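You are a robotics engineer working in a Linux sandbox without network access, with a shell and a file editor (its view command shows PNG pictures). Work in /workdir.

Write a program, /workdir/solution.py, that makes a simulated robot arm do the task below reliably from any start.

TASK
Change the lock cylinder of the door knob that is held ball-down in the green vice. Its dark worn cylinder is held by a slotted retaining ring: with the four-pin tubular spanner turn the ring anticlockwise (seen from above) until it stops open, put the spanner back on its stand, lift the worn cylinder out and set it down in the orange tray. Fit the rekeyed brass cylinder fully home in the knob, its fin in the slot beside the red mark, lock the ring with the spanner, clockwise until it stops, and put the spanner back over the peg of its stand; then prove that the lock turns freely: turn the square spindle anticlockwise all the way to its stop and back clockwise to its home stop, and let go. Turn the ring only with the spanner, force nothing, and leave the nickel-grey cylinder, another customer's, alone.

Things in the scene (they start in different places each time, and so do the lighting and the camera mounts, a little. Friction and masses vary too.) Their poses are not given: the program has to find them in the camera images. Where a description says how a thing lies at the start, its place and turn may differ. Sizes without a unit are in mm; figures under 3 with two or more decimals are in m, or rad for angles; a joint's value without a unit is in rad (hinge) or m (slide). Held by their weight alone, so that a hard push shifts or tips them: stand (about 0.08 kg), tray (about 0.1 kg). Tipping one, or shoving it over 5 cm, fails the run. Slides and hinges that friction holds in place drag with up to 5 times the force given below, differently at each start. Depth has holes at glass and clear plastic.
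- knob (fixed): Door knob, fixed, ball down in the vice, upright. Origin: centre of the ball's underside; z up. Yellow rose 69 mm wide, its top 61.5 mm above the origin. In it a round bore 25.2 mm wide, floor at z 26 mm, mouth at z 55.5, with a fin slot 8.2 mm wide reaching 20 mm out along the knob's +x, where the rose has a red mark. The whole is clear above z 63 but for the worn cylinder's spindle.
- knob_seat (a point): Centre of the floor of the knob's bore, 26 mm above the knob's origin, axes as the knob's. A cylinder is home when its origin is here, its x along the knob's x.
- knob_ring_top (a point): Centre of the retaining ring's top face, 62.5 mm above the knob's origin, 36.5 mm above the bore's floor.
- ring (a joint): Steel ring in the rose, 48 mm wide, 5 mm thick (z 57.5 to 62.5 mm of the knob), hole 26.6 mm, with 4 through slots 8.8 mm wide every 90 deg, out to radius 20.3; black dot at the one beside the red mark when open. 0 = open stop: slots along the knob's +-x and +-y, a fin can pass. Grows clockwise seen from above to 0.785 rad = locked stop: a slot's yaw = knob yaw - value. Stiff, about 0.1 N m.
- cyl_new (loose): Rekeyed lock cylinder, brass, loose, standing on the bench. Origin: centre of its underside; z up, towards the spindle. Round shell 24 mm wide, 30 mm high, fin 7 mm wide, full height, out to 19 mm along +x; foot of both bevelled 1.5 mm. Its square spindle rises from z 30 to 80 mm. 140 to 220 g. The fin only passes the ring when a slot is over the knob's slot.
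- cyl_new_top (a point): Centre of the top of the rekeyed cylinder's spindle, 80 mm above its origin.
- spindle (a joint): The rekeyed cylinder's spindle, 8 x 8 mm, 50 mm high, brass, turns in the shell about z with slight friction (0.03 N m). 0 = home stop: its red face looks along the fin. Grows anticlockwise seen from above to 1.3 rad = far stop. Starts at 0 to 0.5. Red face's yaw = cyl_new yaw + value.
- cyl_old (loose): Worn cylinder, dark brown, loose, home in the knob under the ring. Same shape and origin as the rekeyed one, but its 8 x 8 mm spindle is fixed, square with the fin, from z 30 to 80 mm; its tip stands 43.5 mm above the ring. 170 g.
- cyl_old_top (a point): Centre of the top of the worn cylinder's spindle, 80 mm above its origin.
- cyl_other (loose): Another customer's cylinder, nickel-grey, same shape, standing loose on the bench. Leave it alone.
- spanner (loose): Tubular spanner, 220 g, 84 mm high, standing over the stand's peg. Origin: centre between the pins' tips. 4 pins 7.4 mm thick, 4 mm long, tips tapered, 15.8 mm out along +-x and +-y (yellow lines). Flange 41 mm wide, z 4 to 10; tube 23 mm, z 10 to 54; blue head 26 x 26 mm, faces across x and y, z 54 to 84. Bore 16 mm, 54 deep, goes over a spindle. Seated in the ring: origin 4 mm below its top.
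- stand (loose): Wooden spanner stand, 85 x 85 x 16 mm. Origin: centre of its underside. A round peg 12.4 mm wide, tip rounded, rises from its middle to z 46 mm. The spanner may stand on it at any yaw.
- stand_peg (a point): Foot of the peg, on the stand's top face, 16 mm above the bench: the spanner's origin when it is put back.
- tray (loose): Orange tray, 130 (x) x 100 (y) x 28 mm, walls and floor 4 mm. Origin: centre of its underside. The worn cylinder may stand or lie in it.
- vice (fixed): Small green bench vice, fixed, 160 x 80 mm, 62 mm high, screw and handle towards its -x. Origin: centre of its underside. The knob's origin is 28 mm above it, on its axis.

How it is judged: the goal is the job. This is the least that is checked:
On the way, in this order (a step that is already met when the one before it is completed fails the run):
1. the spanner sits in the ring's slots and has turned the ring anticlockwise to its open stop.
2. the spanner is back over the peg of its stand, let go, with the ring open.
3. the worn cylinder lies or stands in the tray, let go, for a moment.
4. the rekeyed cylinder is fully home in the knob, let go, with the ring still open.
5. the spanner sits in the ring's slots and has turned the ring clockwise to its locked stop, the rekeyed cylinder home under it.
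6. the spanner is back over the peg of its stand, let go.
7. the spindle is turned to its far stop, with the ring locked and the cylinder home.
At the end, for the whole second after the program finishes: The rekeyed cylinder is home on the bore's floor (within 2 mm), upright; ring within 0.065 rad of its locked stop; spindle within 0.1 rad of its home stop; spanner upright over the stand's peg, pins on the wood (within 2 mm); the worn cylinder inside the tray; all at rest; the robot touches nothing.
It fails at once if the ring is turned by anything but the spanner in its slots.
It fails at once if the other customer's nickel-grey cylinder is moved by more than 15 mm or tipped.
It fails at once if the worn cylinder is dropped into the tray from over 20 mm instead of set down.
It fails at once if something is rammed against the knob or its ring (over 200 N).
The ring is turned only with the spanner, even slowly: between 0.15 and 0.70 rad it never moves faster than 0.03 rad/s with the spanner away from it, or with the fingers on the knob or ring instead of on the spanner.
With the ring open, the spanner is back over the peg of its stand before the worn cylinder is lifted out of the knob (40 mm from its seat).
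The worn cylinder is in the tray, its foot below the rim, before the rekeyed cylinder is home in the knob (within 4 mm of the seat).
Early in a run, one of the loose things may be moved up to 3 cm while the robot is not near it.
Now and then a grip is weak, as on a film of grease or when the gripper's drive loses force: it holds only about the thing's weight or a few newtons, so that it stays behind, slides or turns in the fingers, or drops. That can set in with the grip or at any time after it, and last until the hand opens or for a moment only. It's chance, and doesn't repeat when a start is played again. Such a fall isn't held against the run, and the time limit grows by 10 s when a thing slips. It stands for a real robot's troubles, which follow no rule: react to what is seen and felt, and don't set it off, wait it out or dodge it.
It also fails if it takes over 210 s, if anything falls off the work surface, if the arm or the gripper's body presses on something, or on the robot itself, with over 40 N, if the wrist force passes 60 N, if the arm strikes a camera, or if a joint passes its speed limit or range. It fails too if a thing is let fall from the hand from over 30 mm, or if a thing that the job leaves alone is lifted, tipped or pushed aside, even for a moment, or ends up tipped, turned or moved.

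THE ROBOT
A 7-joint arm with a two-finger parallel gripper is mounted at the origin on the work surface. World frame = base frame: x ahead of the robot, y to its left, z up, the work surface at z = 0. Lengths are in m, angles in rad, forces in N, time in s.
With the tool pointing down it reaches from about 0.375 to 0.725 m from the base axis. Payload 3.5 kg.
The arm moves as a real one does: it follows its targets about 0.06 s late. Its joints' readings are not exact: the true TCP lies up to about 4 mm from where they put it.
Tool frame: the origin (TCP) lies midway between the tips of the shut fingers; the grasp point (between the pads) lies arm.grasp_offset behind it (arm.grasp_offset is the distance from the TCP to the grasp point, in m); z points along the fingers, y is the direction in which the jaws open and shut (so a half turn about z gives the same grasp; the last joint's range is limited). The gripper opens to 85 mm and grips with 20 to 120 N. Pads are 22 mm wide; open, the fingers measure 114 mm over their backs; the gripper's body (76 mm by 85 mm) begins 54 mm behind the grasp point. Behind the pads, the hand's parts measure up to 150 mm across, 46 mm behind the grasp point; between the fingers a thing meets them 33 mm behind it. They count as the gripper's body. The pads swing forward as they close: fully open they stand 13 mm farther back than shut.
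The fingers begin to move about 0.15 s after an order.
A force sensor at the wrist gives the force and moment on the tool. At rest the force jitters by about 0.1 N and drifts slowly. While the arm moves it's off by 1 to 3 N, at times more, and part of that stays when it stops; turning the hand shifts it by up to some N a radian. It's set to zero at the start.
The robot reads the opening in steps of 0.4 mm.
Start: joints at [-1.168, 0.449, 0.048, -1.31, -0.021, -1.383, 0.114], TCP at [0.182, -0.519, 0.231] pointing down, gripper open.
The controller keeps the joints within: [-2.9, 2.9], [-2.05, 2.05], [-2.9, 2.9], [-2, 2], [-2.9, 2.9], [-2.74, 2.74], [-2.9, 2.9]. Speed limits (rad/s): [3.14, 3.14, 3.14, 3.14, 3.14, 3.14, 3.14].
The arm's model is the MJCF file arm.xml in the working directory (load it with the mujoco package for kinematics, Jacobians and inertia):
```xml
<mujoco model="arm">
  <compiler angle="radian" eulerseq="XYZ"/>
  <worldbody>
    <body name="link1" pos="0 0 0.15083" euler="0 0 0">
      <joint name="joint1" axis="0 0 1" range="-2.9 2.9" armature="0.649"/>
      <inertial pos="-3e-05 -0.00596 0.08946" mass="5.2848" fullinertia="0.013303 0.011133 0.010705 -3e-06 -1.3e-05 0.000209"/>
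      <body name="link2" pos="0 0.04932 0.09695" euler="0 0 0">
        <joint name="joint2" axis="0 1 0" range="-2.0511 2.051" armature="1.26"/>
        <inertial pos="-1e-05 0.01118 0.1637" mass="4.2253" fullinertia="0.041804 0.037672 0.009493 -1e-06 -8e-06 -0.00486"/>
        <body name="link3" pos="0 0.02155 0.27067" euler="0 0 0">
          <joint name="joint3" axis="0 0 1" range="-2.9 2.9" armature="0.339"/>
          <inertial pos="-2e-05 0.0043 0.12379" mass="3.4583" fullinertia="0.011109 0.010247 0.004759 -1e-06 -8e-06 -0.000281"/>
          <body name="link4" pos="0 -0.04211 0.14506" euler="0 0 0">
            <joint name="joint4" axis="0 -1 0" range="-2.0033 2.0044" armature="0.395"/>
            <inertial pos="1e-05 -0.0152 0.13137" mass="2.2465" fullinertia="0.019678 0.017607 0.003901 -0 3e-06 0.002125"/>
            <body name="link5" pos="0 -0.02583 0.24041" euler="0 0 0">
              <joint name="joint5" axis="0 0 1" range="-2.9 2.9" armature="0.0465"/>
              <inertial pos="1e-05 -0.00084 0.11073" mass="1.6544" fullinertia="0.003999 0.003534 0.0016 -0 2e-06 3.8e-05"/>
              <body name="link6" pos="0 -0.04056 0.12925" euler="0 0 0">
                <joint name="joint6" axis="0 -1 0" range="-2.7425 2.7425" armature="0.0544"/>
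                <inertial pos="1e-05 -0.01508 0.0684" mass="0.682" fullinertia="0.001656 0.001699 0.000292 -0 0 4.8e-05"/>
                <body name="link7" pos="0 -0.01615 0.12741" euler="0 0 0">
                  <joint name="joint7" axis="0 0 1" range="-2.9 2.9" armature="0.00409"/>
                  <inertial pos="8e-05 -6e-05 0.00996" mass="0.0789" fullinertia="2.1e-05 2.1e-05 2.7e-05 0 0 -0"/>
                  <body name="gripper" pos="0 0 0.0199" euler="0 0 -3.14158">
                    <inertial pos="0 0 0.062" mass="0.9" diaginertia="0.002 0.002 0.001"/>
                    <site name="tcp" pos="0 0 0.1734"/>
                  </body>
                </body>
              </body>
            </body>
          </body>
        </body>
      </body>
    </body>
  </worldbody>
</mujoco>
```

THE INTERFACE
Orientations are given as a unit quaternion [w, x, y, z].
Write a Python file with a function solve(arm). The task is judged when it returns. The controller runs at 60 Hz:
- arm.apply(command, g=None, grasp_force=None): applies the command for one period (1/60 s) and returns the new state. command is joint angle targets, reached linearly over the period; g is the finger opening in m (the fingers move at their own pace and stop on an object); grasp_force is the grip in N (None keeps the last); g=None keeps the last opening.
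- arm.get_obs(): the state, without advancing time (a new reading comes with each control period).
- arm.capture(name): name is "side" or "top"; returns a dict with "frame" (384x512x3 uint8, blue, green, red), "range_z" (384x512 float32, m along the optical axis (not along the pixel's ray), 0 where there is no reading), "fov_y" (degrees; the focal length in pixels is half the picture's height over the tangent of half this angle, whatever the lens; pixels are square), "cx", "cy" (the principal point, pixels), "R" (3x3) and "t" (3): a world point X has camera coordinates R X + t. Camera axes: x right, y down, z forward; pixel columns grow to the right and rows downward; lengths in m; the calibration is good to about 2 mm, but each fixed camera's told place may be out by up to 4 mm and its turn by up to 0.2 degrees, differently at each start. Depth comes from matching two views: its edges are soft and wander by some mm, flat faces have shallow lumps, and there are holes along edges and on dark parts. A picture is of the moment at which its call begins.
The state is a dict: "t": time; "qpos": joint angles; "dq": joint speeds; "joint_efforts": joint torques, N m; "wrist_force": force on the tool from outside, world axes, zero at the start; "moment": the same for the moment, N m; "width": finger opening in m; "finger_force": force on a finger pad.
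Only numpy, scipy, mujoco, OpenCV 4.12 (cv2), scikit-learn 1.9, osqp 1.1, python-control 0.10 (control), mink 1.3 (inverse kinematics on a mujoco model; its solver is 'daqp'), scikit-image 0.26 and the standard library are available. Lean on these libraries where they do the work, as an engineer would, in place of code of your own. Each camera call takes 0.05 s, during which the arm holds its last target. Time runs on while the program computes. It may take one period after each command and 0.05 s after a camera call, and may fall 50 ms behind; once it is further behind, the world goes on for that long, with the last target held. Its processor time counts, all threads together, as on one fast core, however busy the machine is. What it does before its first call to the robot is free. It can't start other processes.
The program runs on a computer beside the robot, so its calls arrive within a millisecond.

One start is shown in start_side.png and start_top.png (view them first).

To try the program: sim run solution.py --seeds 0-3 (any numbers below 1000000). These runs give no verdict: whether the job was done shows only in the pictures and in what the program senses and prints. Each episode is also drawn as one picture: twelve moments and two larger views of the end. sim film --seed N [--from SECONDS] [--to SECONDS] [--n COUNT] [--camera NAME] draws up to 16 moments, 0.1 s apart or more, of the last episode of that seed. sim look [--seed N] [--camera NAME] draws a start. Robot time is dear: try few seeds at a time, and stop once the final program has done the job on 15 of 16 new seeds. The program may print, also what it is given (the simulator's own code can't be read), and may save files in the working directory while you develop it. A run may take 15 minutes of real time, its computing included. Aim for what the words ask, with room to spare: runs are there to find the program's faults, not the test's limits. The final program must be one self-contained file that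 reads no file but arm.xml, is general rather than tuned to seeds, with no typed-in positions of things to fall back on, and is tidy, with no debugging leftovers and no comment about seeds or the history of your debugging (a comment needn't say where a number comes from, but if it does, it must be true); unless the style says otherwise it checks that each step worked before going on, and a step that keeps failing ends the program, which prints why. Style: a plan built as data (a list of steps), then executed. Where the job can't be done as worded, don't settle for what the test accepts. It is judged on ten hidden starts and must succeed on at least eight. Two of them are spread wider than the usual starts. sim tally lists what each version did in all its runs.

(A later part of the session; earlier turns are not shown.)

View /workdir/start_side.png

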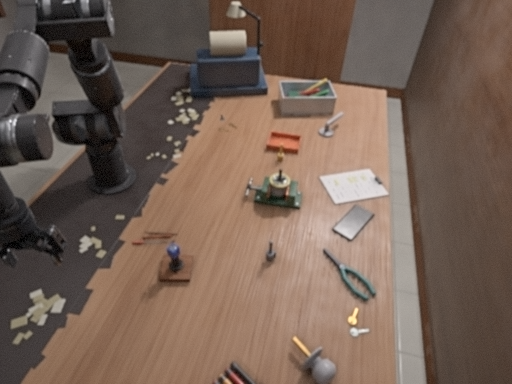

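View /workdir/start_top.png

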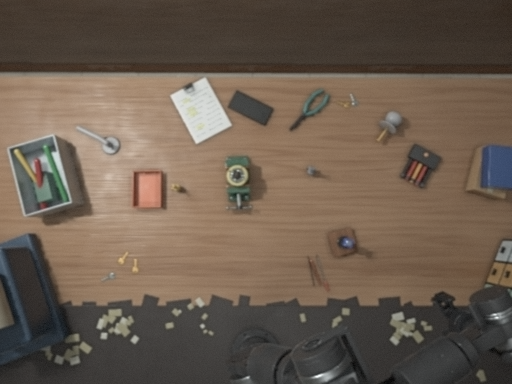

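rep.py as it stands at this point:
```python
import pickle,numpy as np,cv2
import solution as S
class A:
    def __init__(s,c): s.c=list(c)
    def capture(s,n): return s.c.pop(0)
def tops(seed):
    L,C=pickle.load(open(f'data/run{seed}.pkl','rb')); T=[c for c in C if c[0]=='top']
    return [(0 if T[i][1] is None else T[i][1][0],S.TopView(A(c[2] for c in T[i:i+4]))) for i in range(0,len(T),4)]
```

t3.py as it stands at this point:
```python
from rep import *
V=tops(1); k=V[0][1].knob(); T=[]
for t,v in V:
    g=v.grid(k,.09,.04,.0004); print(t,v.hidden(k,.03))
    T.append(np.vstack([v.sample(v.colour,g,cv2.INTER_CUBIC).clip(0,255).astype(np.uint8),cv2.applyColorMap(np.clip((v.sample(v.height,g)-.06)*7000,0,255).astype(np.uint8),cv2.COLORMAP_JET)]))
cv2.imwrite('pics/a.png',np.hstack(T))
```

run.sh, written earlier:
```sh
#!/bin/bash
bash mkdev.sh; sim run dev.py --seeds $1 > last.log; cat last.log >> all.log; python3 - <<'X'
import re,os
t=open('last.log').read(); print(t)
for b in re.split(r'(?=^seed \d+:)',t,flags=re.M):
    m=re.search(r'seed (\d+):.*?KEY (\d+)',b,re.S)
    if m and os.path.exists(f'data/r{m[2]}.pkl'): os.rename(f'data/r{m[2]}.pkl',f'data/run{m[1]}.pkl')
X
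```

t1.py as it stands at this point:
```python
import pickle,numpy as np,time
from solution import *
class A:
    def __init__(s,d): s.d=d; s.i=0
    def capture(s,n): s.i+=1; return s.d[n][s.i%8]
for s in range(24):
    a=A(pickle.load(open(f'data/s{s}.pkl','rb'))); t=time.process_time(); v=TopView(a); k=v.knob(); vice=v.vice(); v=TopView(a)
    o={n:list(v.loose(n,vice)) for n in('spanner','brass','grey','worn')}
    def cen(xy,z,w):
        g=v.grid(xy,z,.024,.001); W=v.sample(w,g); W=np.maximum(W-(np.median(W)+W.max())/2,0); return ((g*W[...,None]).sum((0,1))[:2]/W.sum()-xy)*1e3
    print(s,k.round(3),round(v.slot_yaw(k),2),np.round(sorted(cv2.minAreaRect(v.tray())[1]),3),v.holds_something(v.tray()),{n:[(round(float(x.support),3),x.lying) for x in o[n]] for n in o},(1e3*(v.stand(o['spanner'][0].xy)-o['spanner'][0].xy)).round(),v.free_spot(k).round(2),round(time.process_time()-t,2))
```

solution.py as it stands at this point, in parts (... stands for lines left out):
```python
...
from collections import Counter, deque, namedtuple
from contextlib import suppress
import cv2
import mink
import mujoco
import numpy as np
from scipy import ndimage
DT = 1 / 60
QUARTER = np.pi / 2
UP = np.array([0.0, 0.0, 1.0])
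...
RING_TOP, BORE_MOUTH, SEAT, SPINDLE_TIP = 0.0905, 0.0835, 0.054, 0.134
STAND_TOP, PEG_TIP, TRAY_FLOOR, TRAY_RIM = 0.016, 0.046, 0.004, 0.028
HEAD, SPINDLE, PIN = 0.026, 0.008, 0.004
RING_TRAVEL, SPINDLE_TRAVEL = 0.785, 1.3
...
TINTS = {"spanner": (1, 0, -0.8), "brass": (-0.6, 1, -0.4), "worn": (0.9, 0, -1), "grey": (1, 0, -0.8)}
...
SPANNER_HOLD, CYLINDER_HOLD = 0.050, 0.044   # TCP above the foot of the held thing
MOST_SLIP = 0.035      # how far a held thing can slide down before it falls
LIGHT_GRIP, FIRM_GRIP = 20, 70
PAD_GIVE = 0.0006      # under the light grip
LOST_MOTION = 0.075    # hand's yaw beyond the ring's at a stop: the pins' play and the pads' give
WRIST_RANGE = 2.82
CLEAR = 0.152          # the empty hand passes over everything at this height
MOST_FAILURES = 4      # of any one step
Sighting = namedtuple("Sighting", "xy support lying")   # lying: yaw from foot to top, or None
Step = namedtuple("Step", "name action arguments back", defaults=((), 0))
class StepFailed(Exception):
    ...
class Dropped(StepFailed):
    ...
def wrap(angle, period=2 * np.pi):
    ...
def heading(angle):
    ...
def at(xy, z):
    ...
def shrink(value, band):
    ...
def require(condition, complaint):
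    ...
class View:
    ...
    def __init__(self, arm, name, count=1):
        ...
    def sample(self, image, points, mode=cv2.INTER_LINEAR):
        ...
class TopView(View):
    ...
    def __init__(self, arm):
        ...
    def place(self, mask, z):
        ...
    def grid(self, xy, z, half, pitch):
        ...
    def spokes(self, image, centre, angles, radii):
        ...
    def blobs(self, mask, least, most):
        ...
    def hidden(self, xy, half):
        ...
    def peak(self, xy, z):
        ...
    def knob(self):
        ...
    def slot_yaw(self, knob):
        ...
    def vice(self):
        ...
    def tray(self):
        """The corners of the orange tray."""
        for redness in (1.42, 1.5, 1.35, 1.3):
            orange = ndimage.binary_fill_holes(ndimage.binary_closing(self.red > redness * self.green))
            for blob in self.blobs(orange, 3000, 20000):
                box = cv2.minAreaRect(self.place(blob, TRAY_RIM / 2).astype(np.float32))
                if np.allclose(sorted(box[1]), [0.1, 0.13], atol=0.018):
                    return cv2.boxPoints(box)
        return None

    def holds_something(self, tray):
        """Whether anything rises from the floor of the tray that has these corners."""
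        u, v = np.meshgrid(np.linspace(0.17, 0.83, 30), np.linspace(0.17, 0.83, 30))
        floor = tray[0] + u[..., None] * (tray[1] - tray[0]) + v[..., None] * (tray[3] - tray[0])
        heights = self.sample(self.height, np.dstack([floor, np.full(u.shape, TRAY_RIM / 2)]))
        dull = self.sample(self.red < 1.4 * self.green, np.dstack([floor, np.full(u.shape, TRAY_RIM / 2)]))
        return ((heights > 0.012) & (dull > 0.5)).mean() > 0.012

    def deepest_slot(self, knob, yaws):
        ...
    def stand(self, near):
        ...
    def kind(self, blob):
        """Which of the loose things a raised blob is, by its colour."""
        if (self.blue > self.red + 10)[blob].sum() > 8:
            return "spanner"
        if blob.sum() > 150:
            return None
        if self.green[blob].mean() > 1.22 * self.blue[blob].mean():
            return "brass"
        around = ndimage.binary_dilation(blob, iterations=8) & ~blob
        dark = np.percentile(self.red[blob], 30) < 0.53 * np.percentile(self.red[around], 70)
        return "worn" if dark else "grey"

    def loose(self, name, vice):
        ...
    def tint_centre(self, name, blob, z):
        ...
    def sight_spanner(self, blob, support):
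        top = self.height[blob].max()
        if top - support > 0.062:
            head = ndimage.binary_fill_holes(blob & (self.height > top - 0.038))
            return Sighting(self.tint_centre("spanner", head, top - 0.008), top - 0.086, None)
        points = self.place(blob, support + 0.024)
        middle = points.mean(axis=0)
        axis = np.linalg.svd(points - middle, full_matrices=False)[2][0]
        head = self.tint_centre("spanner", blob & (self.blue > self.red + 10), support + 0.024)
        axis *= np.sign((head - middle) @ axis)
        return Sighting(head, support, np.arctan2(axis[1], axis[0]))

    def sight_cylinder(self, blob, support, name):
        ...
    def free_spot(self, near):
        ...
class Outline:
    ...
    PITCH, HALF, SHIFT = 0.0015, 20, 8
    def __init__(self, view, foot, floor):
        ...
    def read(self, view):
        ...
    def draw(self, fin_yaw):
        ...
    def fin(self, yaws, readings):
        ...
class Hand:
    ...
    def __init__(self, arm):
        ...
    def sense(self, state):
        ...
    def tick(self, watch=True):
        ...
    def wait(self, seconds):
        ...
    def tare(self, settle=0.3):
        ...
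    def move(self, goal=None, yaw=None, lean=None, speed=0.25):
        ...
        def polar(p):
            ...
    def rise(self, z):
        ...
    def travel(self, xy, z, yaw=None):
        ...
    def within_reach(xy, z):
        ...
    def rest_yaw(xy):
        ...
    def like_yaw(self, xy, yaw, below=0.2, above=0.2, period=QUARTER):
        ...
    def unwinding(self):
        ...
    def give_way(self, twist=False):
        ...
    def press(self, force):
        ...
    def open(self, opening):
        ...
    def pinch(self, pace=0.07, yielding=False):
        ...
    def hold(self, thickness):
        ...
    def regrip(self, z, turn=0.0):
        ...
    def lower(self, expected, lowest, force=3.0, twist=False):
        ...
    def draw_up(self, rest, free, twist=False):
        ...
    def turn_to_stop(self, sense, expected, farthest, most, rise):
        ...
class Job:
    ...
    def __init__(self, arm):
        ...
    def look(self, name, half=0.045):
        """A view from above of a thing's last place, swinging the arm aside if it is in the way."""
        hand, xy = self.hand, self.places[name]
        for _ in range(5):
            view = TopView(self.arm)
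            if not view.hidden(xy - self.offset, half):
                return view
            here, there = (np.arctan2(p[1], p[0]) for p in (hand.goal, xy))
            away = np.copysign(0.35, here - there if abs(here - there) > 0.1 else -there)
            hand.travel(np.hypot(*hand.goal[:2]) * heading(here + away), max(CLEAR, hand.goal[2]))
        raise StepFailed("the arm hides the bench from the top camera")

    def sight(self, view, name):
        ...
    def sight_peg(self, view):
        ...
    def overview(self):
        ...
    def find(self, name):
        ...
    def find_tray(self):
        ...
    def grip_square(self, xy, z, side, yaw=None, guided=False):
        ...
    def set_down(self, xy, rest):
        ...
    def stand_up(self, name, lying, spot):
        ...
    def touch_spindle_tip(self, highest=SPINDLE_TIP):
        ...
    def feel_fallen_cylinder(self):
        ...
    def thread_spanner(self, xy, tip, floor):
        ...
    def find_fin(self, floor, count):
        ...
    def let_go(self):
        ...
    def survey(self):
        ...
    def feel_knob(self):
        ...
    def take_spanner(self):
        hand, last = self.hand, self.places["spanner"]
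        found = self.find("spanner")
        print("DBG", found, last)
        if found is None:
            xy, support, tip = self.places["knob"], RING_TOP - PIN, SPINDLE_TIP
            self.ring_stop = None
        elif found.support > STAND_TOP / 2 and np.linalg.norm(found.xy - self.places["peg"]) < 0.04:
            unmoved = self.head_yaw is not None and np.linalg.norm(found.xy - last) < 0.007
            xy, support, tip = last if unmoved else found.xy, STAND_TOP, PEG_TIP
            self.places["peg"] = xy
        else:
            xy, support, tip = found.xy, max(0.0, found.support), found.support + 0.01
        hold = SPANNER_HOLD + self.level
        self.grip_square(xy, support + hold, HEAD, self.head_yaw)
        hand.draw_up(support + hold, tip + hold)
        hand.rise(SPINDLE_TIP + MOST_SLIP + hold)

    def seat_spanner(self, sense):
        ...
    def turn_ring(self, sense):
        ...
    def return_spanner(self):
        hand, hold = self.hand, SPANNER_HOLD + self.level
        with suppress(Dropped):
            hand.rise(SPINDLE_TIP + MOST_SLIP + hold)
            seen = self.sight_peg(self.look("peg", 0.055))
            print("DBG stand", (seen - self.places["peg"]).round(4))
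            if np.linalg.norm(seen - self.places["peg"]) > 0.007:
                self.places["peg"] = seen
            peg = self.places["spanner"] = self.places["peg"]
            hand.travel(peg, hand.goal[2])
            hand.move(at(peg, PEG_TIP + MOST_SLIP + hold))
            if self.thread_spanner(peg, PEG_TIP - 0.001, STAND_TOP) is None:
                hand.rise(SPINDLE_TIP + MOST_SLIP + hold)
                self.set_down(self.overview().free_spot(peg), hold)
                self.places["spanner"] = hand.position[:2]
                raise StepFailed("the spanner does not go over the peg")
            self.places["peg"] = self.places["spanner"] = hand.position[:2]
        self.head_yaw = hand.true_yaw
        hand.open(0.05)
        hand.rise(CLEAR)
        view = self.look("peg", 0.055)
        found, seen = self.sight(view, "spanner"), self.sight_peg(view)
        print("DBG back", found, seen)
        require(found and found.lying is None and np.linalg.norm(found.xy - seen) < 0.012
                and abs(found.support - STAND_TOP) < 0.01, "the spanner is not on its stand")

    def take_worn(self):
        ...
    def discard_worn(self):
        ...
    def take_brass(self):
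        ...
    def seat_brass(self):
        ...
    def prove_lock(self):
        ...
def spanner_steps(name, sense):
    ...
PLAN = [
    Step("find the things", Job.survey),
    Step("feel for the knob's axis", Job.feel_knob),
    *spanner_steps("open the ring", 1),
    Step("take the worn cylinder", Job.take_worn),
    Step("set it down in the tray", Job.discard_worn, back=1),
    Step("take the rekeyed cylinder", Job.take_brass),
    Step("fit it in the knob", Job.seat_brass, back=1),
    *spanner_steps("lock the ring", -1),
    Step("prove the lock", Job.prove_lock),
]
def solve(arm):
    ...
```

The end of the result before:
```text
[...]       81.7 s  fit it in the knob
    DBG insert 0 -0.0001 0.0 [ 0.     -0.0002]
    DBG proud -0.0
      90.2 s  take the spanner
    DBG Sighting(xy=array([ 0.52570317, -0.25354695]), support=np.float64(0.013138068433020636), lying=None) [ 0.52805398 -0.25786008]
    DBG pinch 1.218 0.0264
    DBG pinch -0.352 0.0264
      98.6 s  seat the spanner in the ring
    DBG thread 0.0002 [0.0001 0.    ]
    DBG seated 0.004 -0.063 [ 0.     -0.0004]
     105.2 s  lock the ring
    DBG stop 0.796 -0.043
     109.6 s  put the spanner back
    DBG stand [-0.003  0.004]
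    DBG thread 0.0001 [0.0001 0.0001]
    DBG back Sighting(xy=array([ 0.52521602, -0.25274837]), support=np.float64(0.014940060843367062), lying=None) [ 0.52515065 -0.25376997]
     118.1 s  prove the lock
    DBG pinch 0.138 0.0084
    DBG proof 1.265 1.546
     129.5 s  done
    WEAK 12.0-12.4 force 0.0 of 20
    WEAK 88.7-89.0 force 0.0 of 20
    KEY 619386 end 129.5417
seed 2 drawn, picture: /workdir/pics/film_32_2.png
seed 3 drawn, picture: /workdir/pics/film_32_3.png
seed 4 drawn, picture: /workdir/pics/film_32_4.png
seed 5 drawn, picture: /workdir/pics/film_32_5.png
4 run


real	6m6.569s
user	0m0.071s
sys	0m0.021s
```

```bash
cd /workdir; ls -l data/run*; cat > rep.py <<'E'
import pickle,numpy as np,cv2
import solution as S
class A:
    def __init__(s,c): s.c=list(c); s.i=-1
    def capture(s,n): s.i+=1; return s.c[s.i%len(s.c)]
def load(seed):
    u=pickle._Unpickler(open(f'data/run{seed}.pkl','rb'))
    try: return u.load()
    except Exception:
        v=list(u.memo.values())
        return [a for a in v if isinstance(a,np.ndarray) and a.ndim==2][0],[a for a in v if isinstance(a,tuple) and len(a)==3 and isinstance(a[2],dict) and 'R' in a[2]]
def tops(seed):
    L,C=load(seed); T=[c for c in C if c[0]=='top']; n=1 if T[0][2].get('mean') else 4
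    return [(0 if T[i][1] is None else T[i][1][0],S.TopView(A(c[2] for c in T[i:i+n]))) for i in range(0,len(T),n)]
E
cat > t3.py <<'E'
from rep import *
T=[]
for s in range(0,6):
  V=tops(s); vice=V[0][1].vice()
  for t,v in V:
    c=v.tray(); print(s,round(t),None if c is None else c.mean(0).round(3),{n:[x.xy.round(3).tolist() for x in v.loose(n,vice)] for n in('spanner','brass','grey','worn')})
    if t>55 and c is not None:
      g=v.grid(c.mean(0),.014,.08,.0008); j=lambda a:cv2.applyColorMap(np.clip(a,0,255).astype(np.uint8),cv2.COLORMAP_JET)
      T.append(np.vstack([v.sample(v.colour,g,cv2.INTER_CUBIC).clip(0,255).astype(np.uint8),j(v.sample(v.height,g)*6000),j(v.sample(v.red/v.green-1,g)*300)])); break
cv2.imwrite('pics/a.png',np.hstack(T))
E
python3 t3.py
```

View /workdir/pics/a.png

```text
-rw-r--r-- 1 agent agent 22528042 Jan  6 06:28 data/run0.pkl
-rw-r--r-- 1 agent agent 60618280 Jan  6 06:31 data/run1.pkl
-rw-r--r-- 1 agent agent 67108864 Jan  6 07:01 data/run2.pkl
-rw-r--r-- 1 agent agent 67108864 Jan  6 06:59 data/run3.pkl
-rw-r--r-- 1 agent agent 67108864 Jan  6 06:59 data/run4.pkl
-rw-r--r-- 1 agent agent 67108864 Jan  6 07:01 data/run5.pkl
0 0 [0.419 0.359] {'spanner': [[0.478, -0.285]], 'brass': [[0.671, -0.206]], 'grey': [[0.635, 0.247]], 'worn': []}
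0 14 [0.429 0.372] {'spanner': [[0.478, -0.285]], 'brass': [[0.671, -0.207]], 'grey': [[0.635, 0.247]], 'worn': []}
0 34 [0.429 0.373] {'spanner': [], 'brass': [[0.671, -0.207], [0.506, -0.316]], 'grey': [[0.635, 0.247]], 'worn': []}
0 41 [0.429 0.373] {'spanner': [[0.478, -0.282]], 'brass': [[0.671, -0.207]], 'grey': [[0.635, 0.247]], 'worn': []}
1 0 [ 0.558 -0.257] {'spanner': [[0.538, 0.3]], 'brass': [[0.693, -0.122]], 'grey': [[0.687, 0.188]], 'worn': []}
1 13 [ 0.548 -0.275] {'spanner': [[0.538, 0.3]], 'brass': [], 'grey': [[0.687, 0.188]], 'worn': []}
1 35 [ 0.548 -0.275] {'spanner': [], 'brass': [], 'grey': [[0.688, 0.188], [0.56, 0.267]], 'worn': []}
1 43 [ 0.548 -0.275] {'spanner': [[0.54, 0.296]], 'brass': [], 'grey': [[0.687, 0.188]], 'worn': []}
1 55 None {'spanner': [[0.54, 0.296]], 'brass': [[0.693, -0.122]], 'grey': [[0.688, 0.188]], 'worn': []}
1 97 [ 0.548 -0.275] {'spanner': [], 'brass': [[0.504, 0.285]], 'grey': [[0.688, 0.188], [0.543, -0.272]], 'worn': []}
2 0 [0.521 0.333] {'spanner': [[0.578, -0.238]], 'brass': [[0.528, 0.233]], 'grey': [[0.704, -0.176]], 'worn': []}
2 13 [0.52  0.331] {'spanner': [[0.578, -0.238]], 'brass': [[0.538, 0.261], [0.552, -0.252]], 'grey': [[0.704, -0.176]], 'worn': []}
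2 35 [0.52  0.331] {'spanner': [], 'brass': [[0.539, 0.261], [0.564, -0.201], [0.617, -0.254]], 'grey': [[0.704, -0.176]], 'worn': []}
2 36 None {'spanner': [], 'brass': [[0.542, -0.256], [0.566, -0.228]], 'grey': [[0.704, -0.176]], 'worn': []}
2 43 [0.52  0.331] {'spanner': [], 'brass': [[0.539, 0.261]], 'grey': [], 'worn': []}
2 44 [0.52  0.331] {'spanner': [[0.576, -0.235]], 'brass': [[0.539, 0.261], [0.546, -0.253]], 'grey': [[0.704, -0.176]], 'worn': []}
2 44 [0.52  0.331] {'spanner': [[0.576, -0.235]], 'brass': [[0.538, 0.261]], 'grey': [[0.704, -0.176]], 'worn': []}
2 59 None {'spanner': [[0.576, -0.234]], 'brass': [[0.539, 0.261]], 'grey': [[0.704, -0.176]], 'worn': []}
2 60 None {'spanner': [[0.576, -0.233]], 'brass': [], 'grey': [[0.704, -0.176]], 'worn': [[0.522, 0.322]]}
2 61 [0.52  0.331] {'spanner': [[0.576, -0.235]], 'brass': [[0.538, 0.261]], 'grey': [], 'worn': [[0.522, 0.322]]}
3 0 [ 0.569 -0.378] {'spanner': [[0.55, 0.324]], 'brass': [[0.624, -0.213]], 'grey': [[0.676, 0.179]], 'worn': []}
3 14 [ 0.549 -0.377] {'spanner': [[0.55, 0.324]], 'brass': [[0.624, -0.213]], 'grey': [[0.676, 0.179]], 'worn': []}
3 36 [ 0.549 -0.377] {'spanner': [], 'brass': [[0.624, -0.213]], 'grey': [[0.569, 0.29]], 'worn': []}
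3 43 [ 0.549 -0.377] {'spanner': [], 'brass': [[0.624, -0.213]], 'grey': [[0.677, 0.179]], 'worn': []}
3 45 [ 0.549 -0.377] {'spanner': [[0.55, 0.321]], 'brass': [[0.624, -0.213]], 'grey': [], 'worn': []}
3 46 [ 0.549 -0.377] {'spanner': [[0.55, 0.321]], 'brass': [[0.624, -0.213]], 'grey': [[0.677, 0.179]], 'worn': []}
3 46 [ 0.549 -0.377] {'spanner': [[0.551, 0.321]], 'brass': [[0.624, -0.213]], 'grey': [[0.677, 0.179]], 'worn': []}
3 60 None {'spanner': [[0.55, 0.321]], 'brass': [[0.624, -0.213]], 'grey': [[0.677, 0.179]], 'worn': []}
3 61 [ 0.55  -0.376] {'spanner': [[0.551, 0.322]], 'brass': [[0.624, -0.213], [0.548, -0.375]], 'grey': [[0.677, 0.179]], 'worn': []}
4 0 [ 0.402 -0.331] {'spanner': [[0.447, 0.346]], 'brass': [[0.599, 0.316]], 'grey': [[0.642, -0.168]], 'worn': []}
4 14 [ 0.393 -0.315] {'spanner': [[0.447, 0.346]], 'brass': [[0.598, 0.315]], 'grey': [[0.643, -0.168]], 'worn': []}
4 36 [ 0.393 -0.315] {'spanner': [], 'brass': [[0.598, 0.315], [0.478, 0.378]], 'grey': [[0.643, -0.168]], 'worn': []}
4 44 [ 0.393 -0.315] {'spanner': [], 'brass': [[0.598, 0.315]], 'grey': [[0.643, -0.168]], 'worn': []}
4 45 [ 0.393 -0.315] {'spanner': [], 'brass': [], 'grey': [[0.643, -0.168]], 'worn': []}
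4 46 [ 0.393 -0.315] {'spanner': [[0.452, 0.336]], 'brass': [[0.599, 0.316]], 'grey': [[0.643, -0.168]], 'worn': []}
4 46 [ 0.393 -0.315] {'spanner': [[0.452, 0.336]], 'brass': [[0.599, 0.316]], 'grey': [[0.643, -0.168]], 'worn': []}
4 60 None {'spanner': [[0.452, 0.336]], 'brass': [[0.599, 0.316]], 'grey': [[0.643, -0.168]], 'worn': []}
4 61 [ 0.393 -0.315] {'spanner': [[0.452, 0.336]], 'brass': [[0.598, 0.315], [0.394, -0.309]], 'grey': [[0.642, -0.168]], 'worn': []}
5 0 [0.416 0.233] {'spanner': [[0.525, -0.259]], 'brass': [[0.547, -0.118]], 'grey': [[0.657, 0.209]], 'worn': []}
5 14 None {'spanner': [[0.524, -0.258]], 'brass': [[0.547, -0.118]], 'grey': [], 'worn': []}
5 37 None {'spanner': [], 'brass': [[0.548, -0.118], [0.547, -0.289]], 'grey': [], 'worn': []}
5 44 [0.435 0.219] {'spanner': [], 'brass': [[0.547, -0.118]], 'grey': [[0.657, 0.209]], 'worn': []}
5 45 [0.435 0.219] {'spanner': [[0.522, -0.254]], 'brass': [[0.547, -0.118]], 'grey': [[0.656, 0.208]], 'worn': []}
5 45 [0.435 0.219] {'spanner': [[0.522, -0.254]], 'brass': [[0.547, -0.118]], 'grey': [[0.656, 0.208]], 'worn': []}
5 62 None {'spanner': [[0.522, -0.254]], 'brass': [[0.548, -0.119]], 'grey': [[0.657, 0.208]], 'worn': []}
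5 63 None {'spanner': [[0.521, -0.253]], 'brass': [[0.548, -0.118]], 'grey': [[0.657, 0.208]], 'worn': []}
5 64 [0.435 0.219] {'spanner': [[0.522, -0.254]], 'brass': [[0.438, 0.215]], 'grey': [[0.657, 0.208]], 'worn': []}
```

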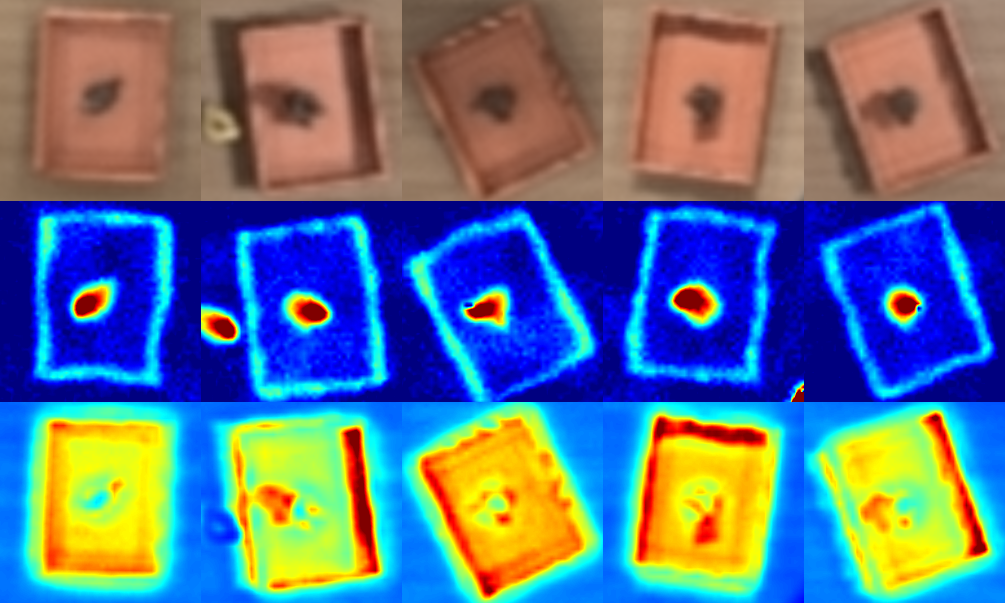

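```bash
cd /workdir; cat > ed.py <<'E'
s=open('solution.py').read()
def rep(a,b):
    global s
    assert s.count(a)==1,(s.count(a),a)
    s=s.replace(a,b); open('solution.py','w').write(s)
E
python3 - <<'E'
from ed import rep
rep('''np.linspace(0.17, 0.83, 30), np.linspace(0.17, 0.83, 30))''','''np.linspace(0.15, 0.85, 30), np.linspace(0.15, 0.85, 30))''')
rep('''        dull = self.sample(self.red < 1.4 * self.green, np.dstack([floor, np.full(u.shape, TRAY_RIM / 2)]))
        return ((heights > 0.012) & (dull > 0.5)).mean() > 0.012''','''        return (heights > 0.019).mean() > 0.015''')
rep("head, top - 0.008)","head, top - 0.021)")
rep('''        if self.green[blob].mean() > 1.22 * self.blue[blob].mean():
            return "brass"
        around = ndimage.binary_dilation(blob, iterations=8) & ~blob
        dark = np.percentile(self.red[blob], 30) < 0.53 * np.percentile(self.red[around], 70)
        return "worn" if dark else "grey"
''','''        if np.percentile(self.colour[blob] @ TINTS["brass"] / (self.green[blob] + 1), 75) > 0.05:
            return "brass"
        around = ndimage.binary_dilation(blob, iterations=8) & ~blob
        if np.percentile(self.red[blob], 30) < 0.53 * np.percentile(self.red[around], 70):
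            return "worn"
        return "grey" if self.red[blob].mean() < 1.35 * self.blue[blob].mean() else None
''')
rep('''            away = np.copysign(0.35, here - there if abs(here - there) > 0.1 else -there)
            hand.travel(np.hypot(*hand.goal[:2]) * heading(here + away), max(CLEAR, hand.goal[2]))''','''            away = np.copysign(max(0.6, abs(here - there) + 0.25), here - there if abs(here - there) > 0.1 else -there)
            hand.travel(np.hypot(*hand.goal[:2]) * heading(there + away), max(CLEAR, hand.goal[2]))''')
rep('''self.places["peg"]) > 0.007:''','''self.places["peg"]) > 0.011:''')
rep("np.linalg.norm(found.xy - last) < 0.007","np.linalg.norm(found.xy - last) < 0.009")
rep("[0.1, 0.13], atol=0.018","[0.104, 0.133], atol=0.02")
E
cat > t4.py <<'E'
from rep import *
import collections
R=collections.defaultdict(list)
def ev(v,vice,tag):
    for b in v.blobs((v.height-vice>.018)&((v.red<1.3*v.green)|(v.height>.035)),150,5000):
        ar=S.ndimage.binary_dilation(b,iterations=8)&~b
        R[v.kind(b)].append([b.sum(),(v.blue>v.red+10)[b].sum(),np.percentile(v.colour[b]@S.TINTS['brass']/v.green[b],75),np.percentile(v.red[b],30)/np.percentile(v.red[ar],70),v.red[b].mean()/v.blue[b].mean(),v.height[b].max()])
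T=[]
for s in range(24):
    v=S.TopView(A(pickle.load(open(f'data/s{s}.pkl','rb'))['top'])); vi=v.vice(); ev(v,vi,s); im=v.colour.copy(); im[vi>0,0]+=90; T.append(im[110:270,110:410])
cv2.imwrite('pics/a.png',np.vstack([np.hstack(T[i:i+4]) for i in range(0,24,4)]).clip(0,255).astype(np.uint8))
for s in range(6):
    V=tops(s); vice=V[0][1].vice()
    for t,v in V:
        ev(v,vice,s); c=v.tray()
        if c is not None: print(int(t),v.holds_something(c),end='; ')
    print()
np.set_printoptions(suppress=True,precision=3)
for k in R: print(k,len(R[k])); print(np.percentile(R[k],[0,5,50,100],axis=0))
E
python3 t4.py
cat > mkdev.sh <<'E'
#!/bin/bash
# dev.py = solution.py plus a recorder and optional forced drops
cat solution.py > dev.py; echo "INJECT=${INJECT:-{\}}" >> dev.py; cat >> dev.py <<'X'

import pickle,builtins
_solve=solve; _sense=Hand.sense; LOG=[]; CAPS=[]; ST={'win':None,'todo':None}
def _s(h,o):
    _sense(h,o)
    if hasattr(h,'goal'): LOG.append(np.r_[o['t'],h.goal,h.yaw,h.position,h.true_yaw,h.side[:2],h.thrust,0,0,h.torque,o['width'],o['finger_force'],h.opening,h.grip,h.held or 0,o['wrist_force'],o['moment']])
Hand.sense=_s
_vi=View.__init__
def _v(v,arm,name,count=1):
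    _vi(v,arm,name,count)
    CAPS.append((name,LOG[-1] if LOG else None,dict(mean=1,frame=v.colour,range_z=v.depth,R=v.rotation,t=-v.rotation@v.eye,cx=v.centre[0],cy=v.centre[1],fov_y=np.degrees(2*np.arctan(192/v.focal)))))
View.__init__=_v
def KEY(): return '%06d'%(int(abs(CAPS[0][2]['t'][0])*1e8)%1000000)
def print(*a):
    builtins.print(*[str(x).replace('np.float64','').replace('array','') for x in a])
    todo=INJECT.get(KEY(),[]) if CAPS else []
    if todo and todo[0][0] in str(a[0]): ST['win']=LOG[-1][0]+todo.pop(0)[1]; builtins.print('INJECT at',ST['win'])
class _A:
    def __init__(s,a): s.a=a; s.capture=a.capture; s.get_obs=a.get_obs
    def apply(s,q,g,f):
        if ST['win'] and 0<LOG[-1][0]-ST['win']<.25: g=LOG[-1][19]+.002
        return s.a.apply(q,g,f)
def solve(arm):
    try: _solve(_A(arm))
    finally:
        L=np.array(LOG)
        w=(L[:,19]>0)&(L[:,15]>.005)&(L[:,16]<.7*L[:,18]); l,n=ndimage.label(w)
        for i in range(1,n+1):
            k=L[l==i]
            if len(k)>3: print('WEAK %.1f-%.1f force %.1f of %d'%(k[0,0],k[-1,0],np.median(k[:,16]),k[-1,18]))
        C=CAPS[:1]+CAPS[1:][-57:]
        for c in C: c[2].update(frame=c[2]['frame'].round().astype(np.uint8),range_z=c[2]['range_z'].astype(np.float16))
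        print('KEY',KEY(),'end',L[-1,0]); pickle.dump((L,C),open(f'data/r{KEY()}.pkl','wb'))
X
E
grep -A3 -E "seed (6|7|8|9|10|11):" g.log | grep -E "seed|KEY" | paste - -
INJECT="{'030028':[('seat the spanner',0.4)],'342546':[('set it down in the tray',0.5)],'322431':[('fit it in',0.0)]}" bash run.sh 0,3,4
```

View /workdir/pics/a.png

```text
0 False; 13 False; 34 False; 40 False; 
0 False; 12 False; 35 False; 42 False; 97 True; 
0 False; 12 False; 34 False; 43 False; 44 False; 44 False; 61 True; 
0 False; 14 False; 36 False; 43 False; 44 False; 45 False; 45 False; 61 True; 62 True; 62 True; 
0 False; 13 False; 35 False; 43 False; 44 False; 45 False; 45 False; 60 True; 62 True; 63 True; 
0 False; 43 False; 44 False; 44 False; 63 True; 63 True; 
spanner 63
[[172.     15.     -0.055   0.49    0.95    0.1  ]
 [180.     33.1    -0.051   0.58    0.965   0.1  ]
 [213.     57.     -0.016   0.614   1.072   0.103]
 [266.     78.      0.012   0.727   1.262   0.106]]
grey 71
[[13.     0.    -0.003  0.609  1.074  0.029]
 [35.     0.     0.002  0.631  1.105  0.052]
 [48.     0.     0.012  0.757  1.147  0.059]
 [59.     0.     0.02   0.935  1.21   0.065]]
brass 66
[[31.     0.     0.077  0.915  1.514  0.05 ]
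 [33.25   0.     0.081  0.947  1.543  0.054]
 [40.5    0.     0.093  1.083  1.586  0.058]
 [54.     0.     0.112  1.317  1.71   0.066]]
None 18
[[12.     0.    -0.076  0.534  1.461  0.02 ]
 [12.85   0.    -0.066  0.536  1.464  0.021]
 [23.5    0.     0.02   0.939  1.605  0.035]
 [75.     0.     0.038  1.094  1.945  0.065]]
worn 6
[[18.     0.    -0.077  0.44   1.705  0.057]
 [18.75   0.    -0.076  0.44   1.71   0.058]
 [22.5    0.    -0.066  0.454  1.768  0.064]
 [32.     0.    -0.043  0.501  1.961  0.066]]
seed 6: ran (2.1 s)	    KEY 484394
seed 7: ran (2.1 s)	    KEY 634387
seed 8: ran (2.1 s)	    KEY 634341
seed 9: ran (2.1 s)	    KEY 590881
seed 10: ran (2.1 s)	    KEY 306248
seed 11: ran (2.1 s)	    KEY 028283
seed 0: ran (143.26 s, 0.17 s of it while the program computed)
  peaks (forces smoothed over 0.04 s; joint_speed as a share of its limit): {'wrist_N': 11.56, 'joint_speed': 0.79}
  printed:
       0.0 s  find the things
       0.0 s  feel for the knob's axis
    DBG ends [-0.0004 -0.0023] 0.008366
    DBG ends [-0.0002 -0.0018] 0.008366
    DBG offset [ 0.0001 -0.0017] 0.0003
      13.8 s  take the spanner
    DBG Sighting(xy=([ 0.4784546 , -0.28927954]), support=(0.014909537635238626), lying=None) [ 0.47897587 -0.2893371 ]
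    DBG pinch 0.997 0.0355
    DBG pinch 0.12 0.0264
    DBG pinch -1.451 0.0264
      23.8 s  seat the spanner in the ring
    DBG thread 0.0001 [ 0.     -0.0001]
    DBG seated 0.0039 0.112 [-0.0002 -0.0003]
      30.2 s  open the ring
    DBG stop 0.748 -0.014
      34.6 s  put the spanner back
    DBG stand [-0.001  0.002]
    DBG thread 0.0001 [ 0. -0.]
    DBG back Sighting(xy=([ 0.47834277, -0.28750697]), support=(0.015887683686409984), lying=None) [ 0.47748805 -0.28829629]
      43.3 s  take the worn cylinder
    DBG pinch 0.983 0.0084
      48.4 s  set it down in the tray
    DBG oldfin 7.266 -0.209
      59.4 s  take the rekeyed cylinder
    DBG Sighting(xy=([ 0.67067936, -0.20852933]), support=(0.0010262392082070995), lying=None)
    DBG pinch -2.177 0.0091
    DBG pinch -0.77 0.0084
    DBG fin 1.257 -0.314 -0.0 0.006707
      73.5 s  fit it in the knob
    INJECT at 73.4833
      75.8 s  failed: it slipped out of the fingers
      76.7 s  take the rekeyed cylinder
    DBG Sighting(xy=([ 0.66475153, -0.20873775]), support=(0.0007403059527148452), lying=None)
    DBG pinch 0.146 0.0105
    DBG pinch -0.95 0.0087
    DBG pinch 0.62 0.0087
    DBG fin 3.072 -0.07 0.0001 0.006707
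      94.2 s  fit it in the knob
    DBG insert 0 0.0001 0.0 [-0.0001 -0.0001]
    DBG proud -0.0
     102.8 s  take the spanner
    DBG Sighting(xy=([ 0.47856629, -0.28731079]), support=(0.015542753683347732), lying=None) [ 0.47848805 -0.28929629]
    DBG pinch -2.53 0.0264
    DBG pinch -0.959 0.0264
     111.1 s  seat the spanner in the ring
    DBG thread 0.0001 [ 0. -0.]
    DBG seated 0.004 -0.063 [-0.0001 -0.0003]
     117.7 s  lock the ring
    DBG stop 0.797 -0.039
     122.0 s  put the spanner back
    DBG stand [-0.001  0.002]
    DBG thread 0.0001 [0.0001 0.    ]
    DBG back Sighting(xy=([ 0.4782712, -0.2874222]), support=(0.015319172935170738), lying=None) [ 0.47754839 -0.28828107]
     130.8 s  prove the lock
    DBG pinch -0.518 0.0087
    DBG proof 1.23 1.539
     141.9 s  done
    WEAK 73.7-73.9 force 0.0 of 70
    KEY 322431 end 141.8833
seed 3: ran (66.48 s, 0.1 s of it while the program computed)
  peaks (forces smoothed over 0.04 s; joint_speed as a share of its limit): {'wrist_N': 22.05, 'joint_speed': 0.74}
  printed:
       0.0 s  find the things
       0.0 s  feel for the knob's axis
    DBG ends [ 0.001  -0.0006] 0.008366
    DBG ends [0.0039 0.0017] 0.008366
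    DBG offset [0.0013 0.0025] 0.0002
      13.9 s  take the spanner
    DBG Sighting(xy=([0.5526813, 0.3295512]), support=(0.01872111561933973), lying=None) [0.55276445 0.32958637]
    DBG pinch -0.427 0.0359
    DBG pinch 0.36 0.0264
    DBG pinch 1.931 0.0264
      24.1 s  seat the spanner in the ring
    INJECT at 24.4833
      25.9 s  failed: it slipped out of the fingers
      26.4 s  take the spanner
      32.8 s  failed: the hand bumped into something
      34.1 s  take the spanner
    DBG Sighting(xy=([0.65367005, 0.15295428]), support=(-0.02210973037997735), lying=None) [0.5526813 0.3295512]
    DBG pinch -1.67 0.0006
      42.8 s  failed: it is not between the fingers
      44.2 s  take the spanner
      51.7 s  failed: the hand bumped into something
      53.0 s  take the spanner
      63.7 s  failed: the fallen part is not between the fingers
    Giving up: 'take the spanner' failed 4 times, the last because the fallen part is not between the fingers.
    WEAK 24.7-25.0 force 0.0 of 70
    KEY 030028 end 65.1833
seed 4: ran (64.36 s, 0.11 s of it while the program computed)
  peaks (forces smoothed over 0.04 s; joint_speed as a share of its limit): {'wrist_N': 14.02, 'joint_speed': 0.81}
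  printed:
       0.0 s  find the things
       0.0 s  feel for the knob's axis
    DBG ends [0.0073 0.0055] 0.008366
    DBG ends [-0.0013 -0.003 ] 0.008366
    DBG offset [0.0063 0.0024] 0.0003
      13.6 s  take the spanner
    DBG Sighting(xy=([0.45394261, 0.35261245]), support=(0.017257832686901217), lying=None) [0.45393358 0.3525939 ]
    DBG pinch 0.687 0.0352
    DBG pinch 2.871 0.0334
    DBG pinch 1.711 0.0264
    DBG pinch 0.14 0.0264
      26.7 s  seat the spanner in the ring
    DBG thread 0.0001 [0.     0.0001]
    DBG seated 0.0038 0.186 [ 0.0004 -0.0002]
      33.1 s  open the ring
    DBG stop 0.672 0.017
      37.6 s  put the spanner back
    DBG stand [ 0.001 -0.002]
    DBG thread 0.0001 [0. 0.]
    DBG back Sighting(xy=([0.45667306, 0.34813648]), support=(0.019070271887455928), lying=None) [0.45597751 0.3506297 ]
      46.6 s  take the worn cylinder
    DBG pinch 0.704 0.0084
      51.5 s  set it down in the tray
    INJECT at 51.9917
      54.8 s  failed: the worn cylinder is not in the tray
      55.9 s  take the worn cylinder
      58.8 s  failed: the worn part is not to be seen
      59.6 s  take the worn cylinder
      60.2 s  failed: the worn part is not to be seen
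      60.8 s  take the worn cylinder
      61.5 s  failed: the worn part is not to be seen
      61.9 s  take the worn cylinder
      62.6 s  failed: the worn part is not to be seen
    Giving up: 'take the worn cylinder' failed 4 times, the last because the worn part is not to be seen.
    WEAK 52.2-52.4 force 0.0 of 70
    KEY 342546 end 63.0583
seed 0 drawn, picture: /workdir/pics/film_35_0.png
seed 3 drawn, picture: /workdir/pics/film_35_3.png
seed 4 drawn, picture: /workdir/pics/film_35_4.png
3 run
```

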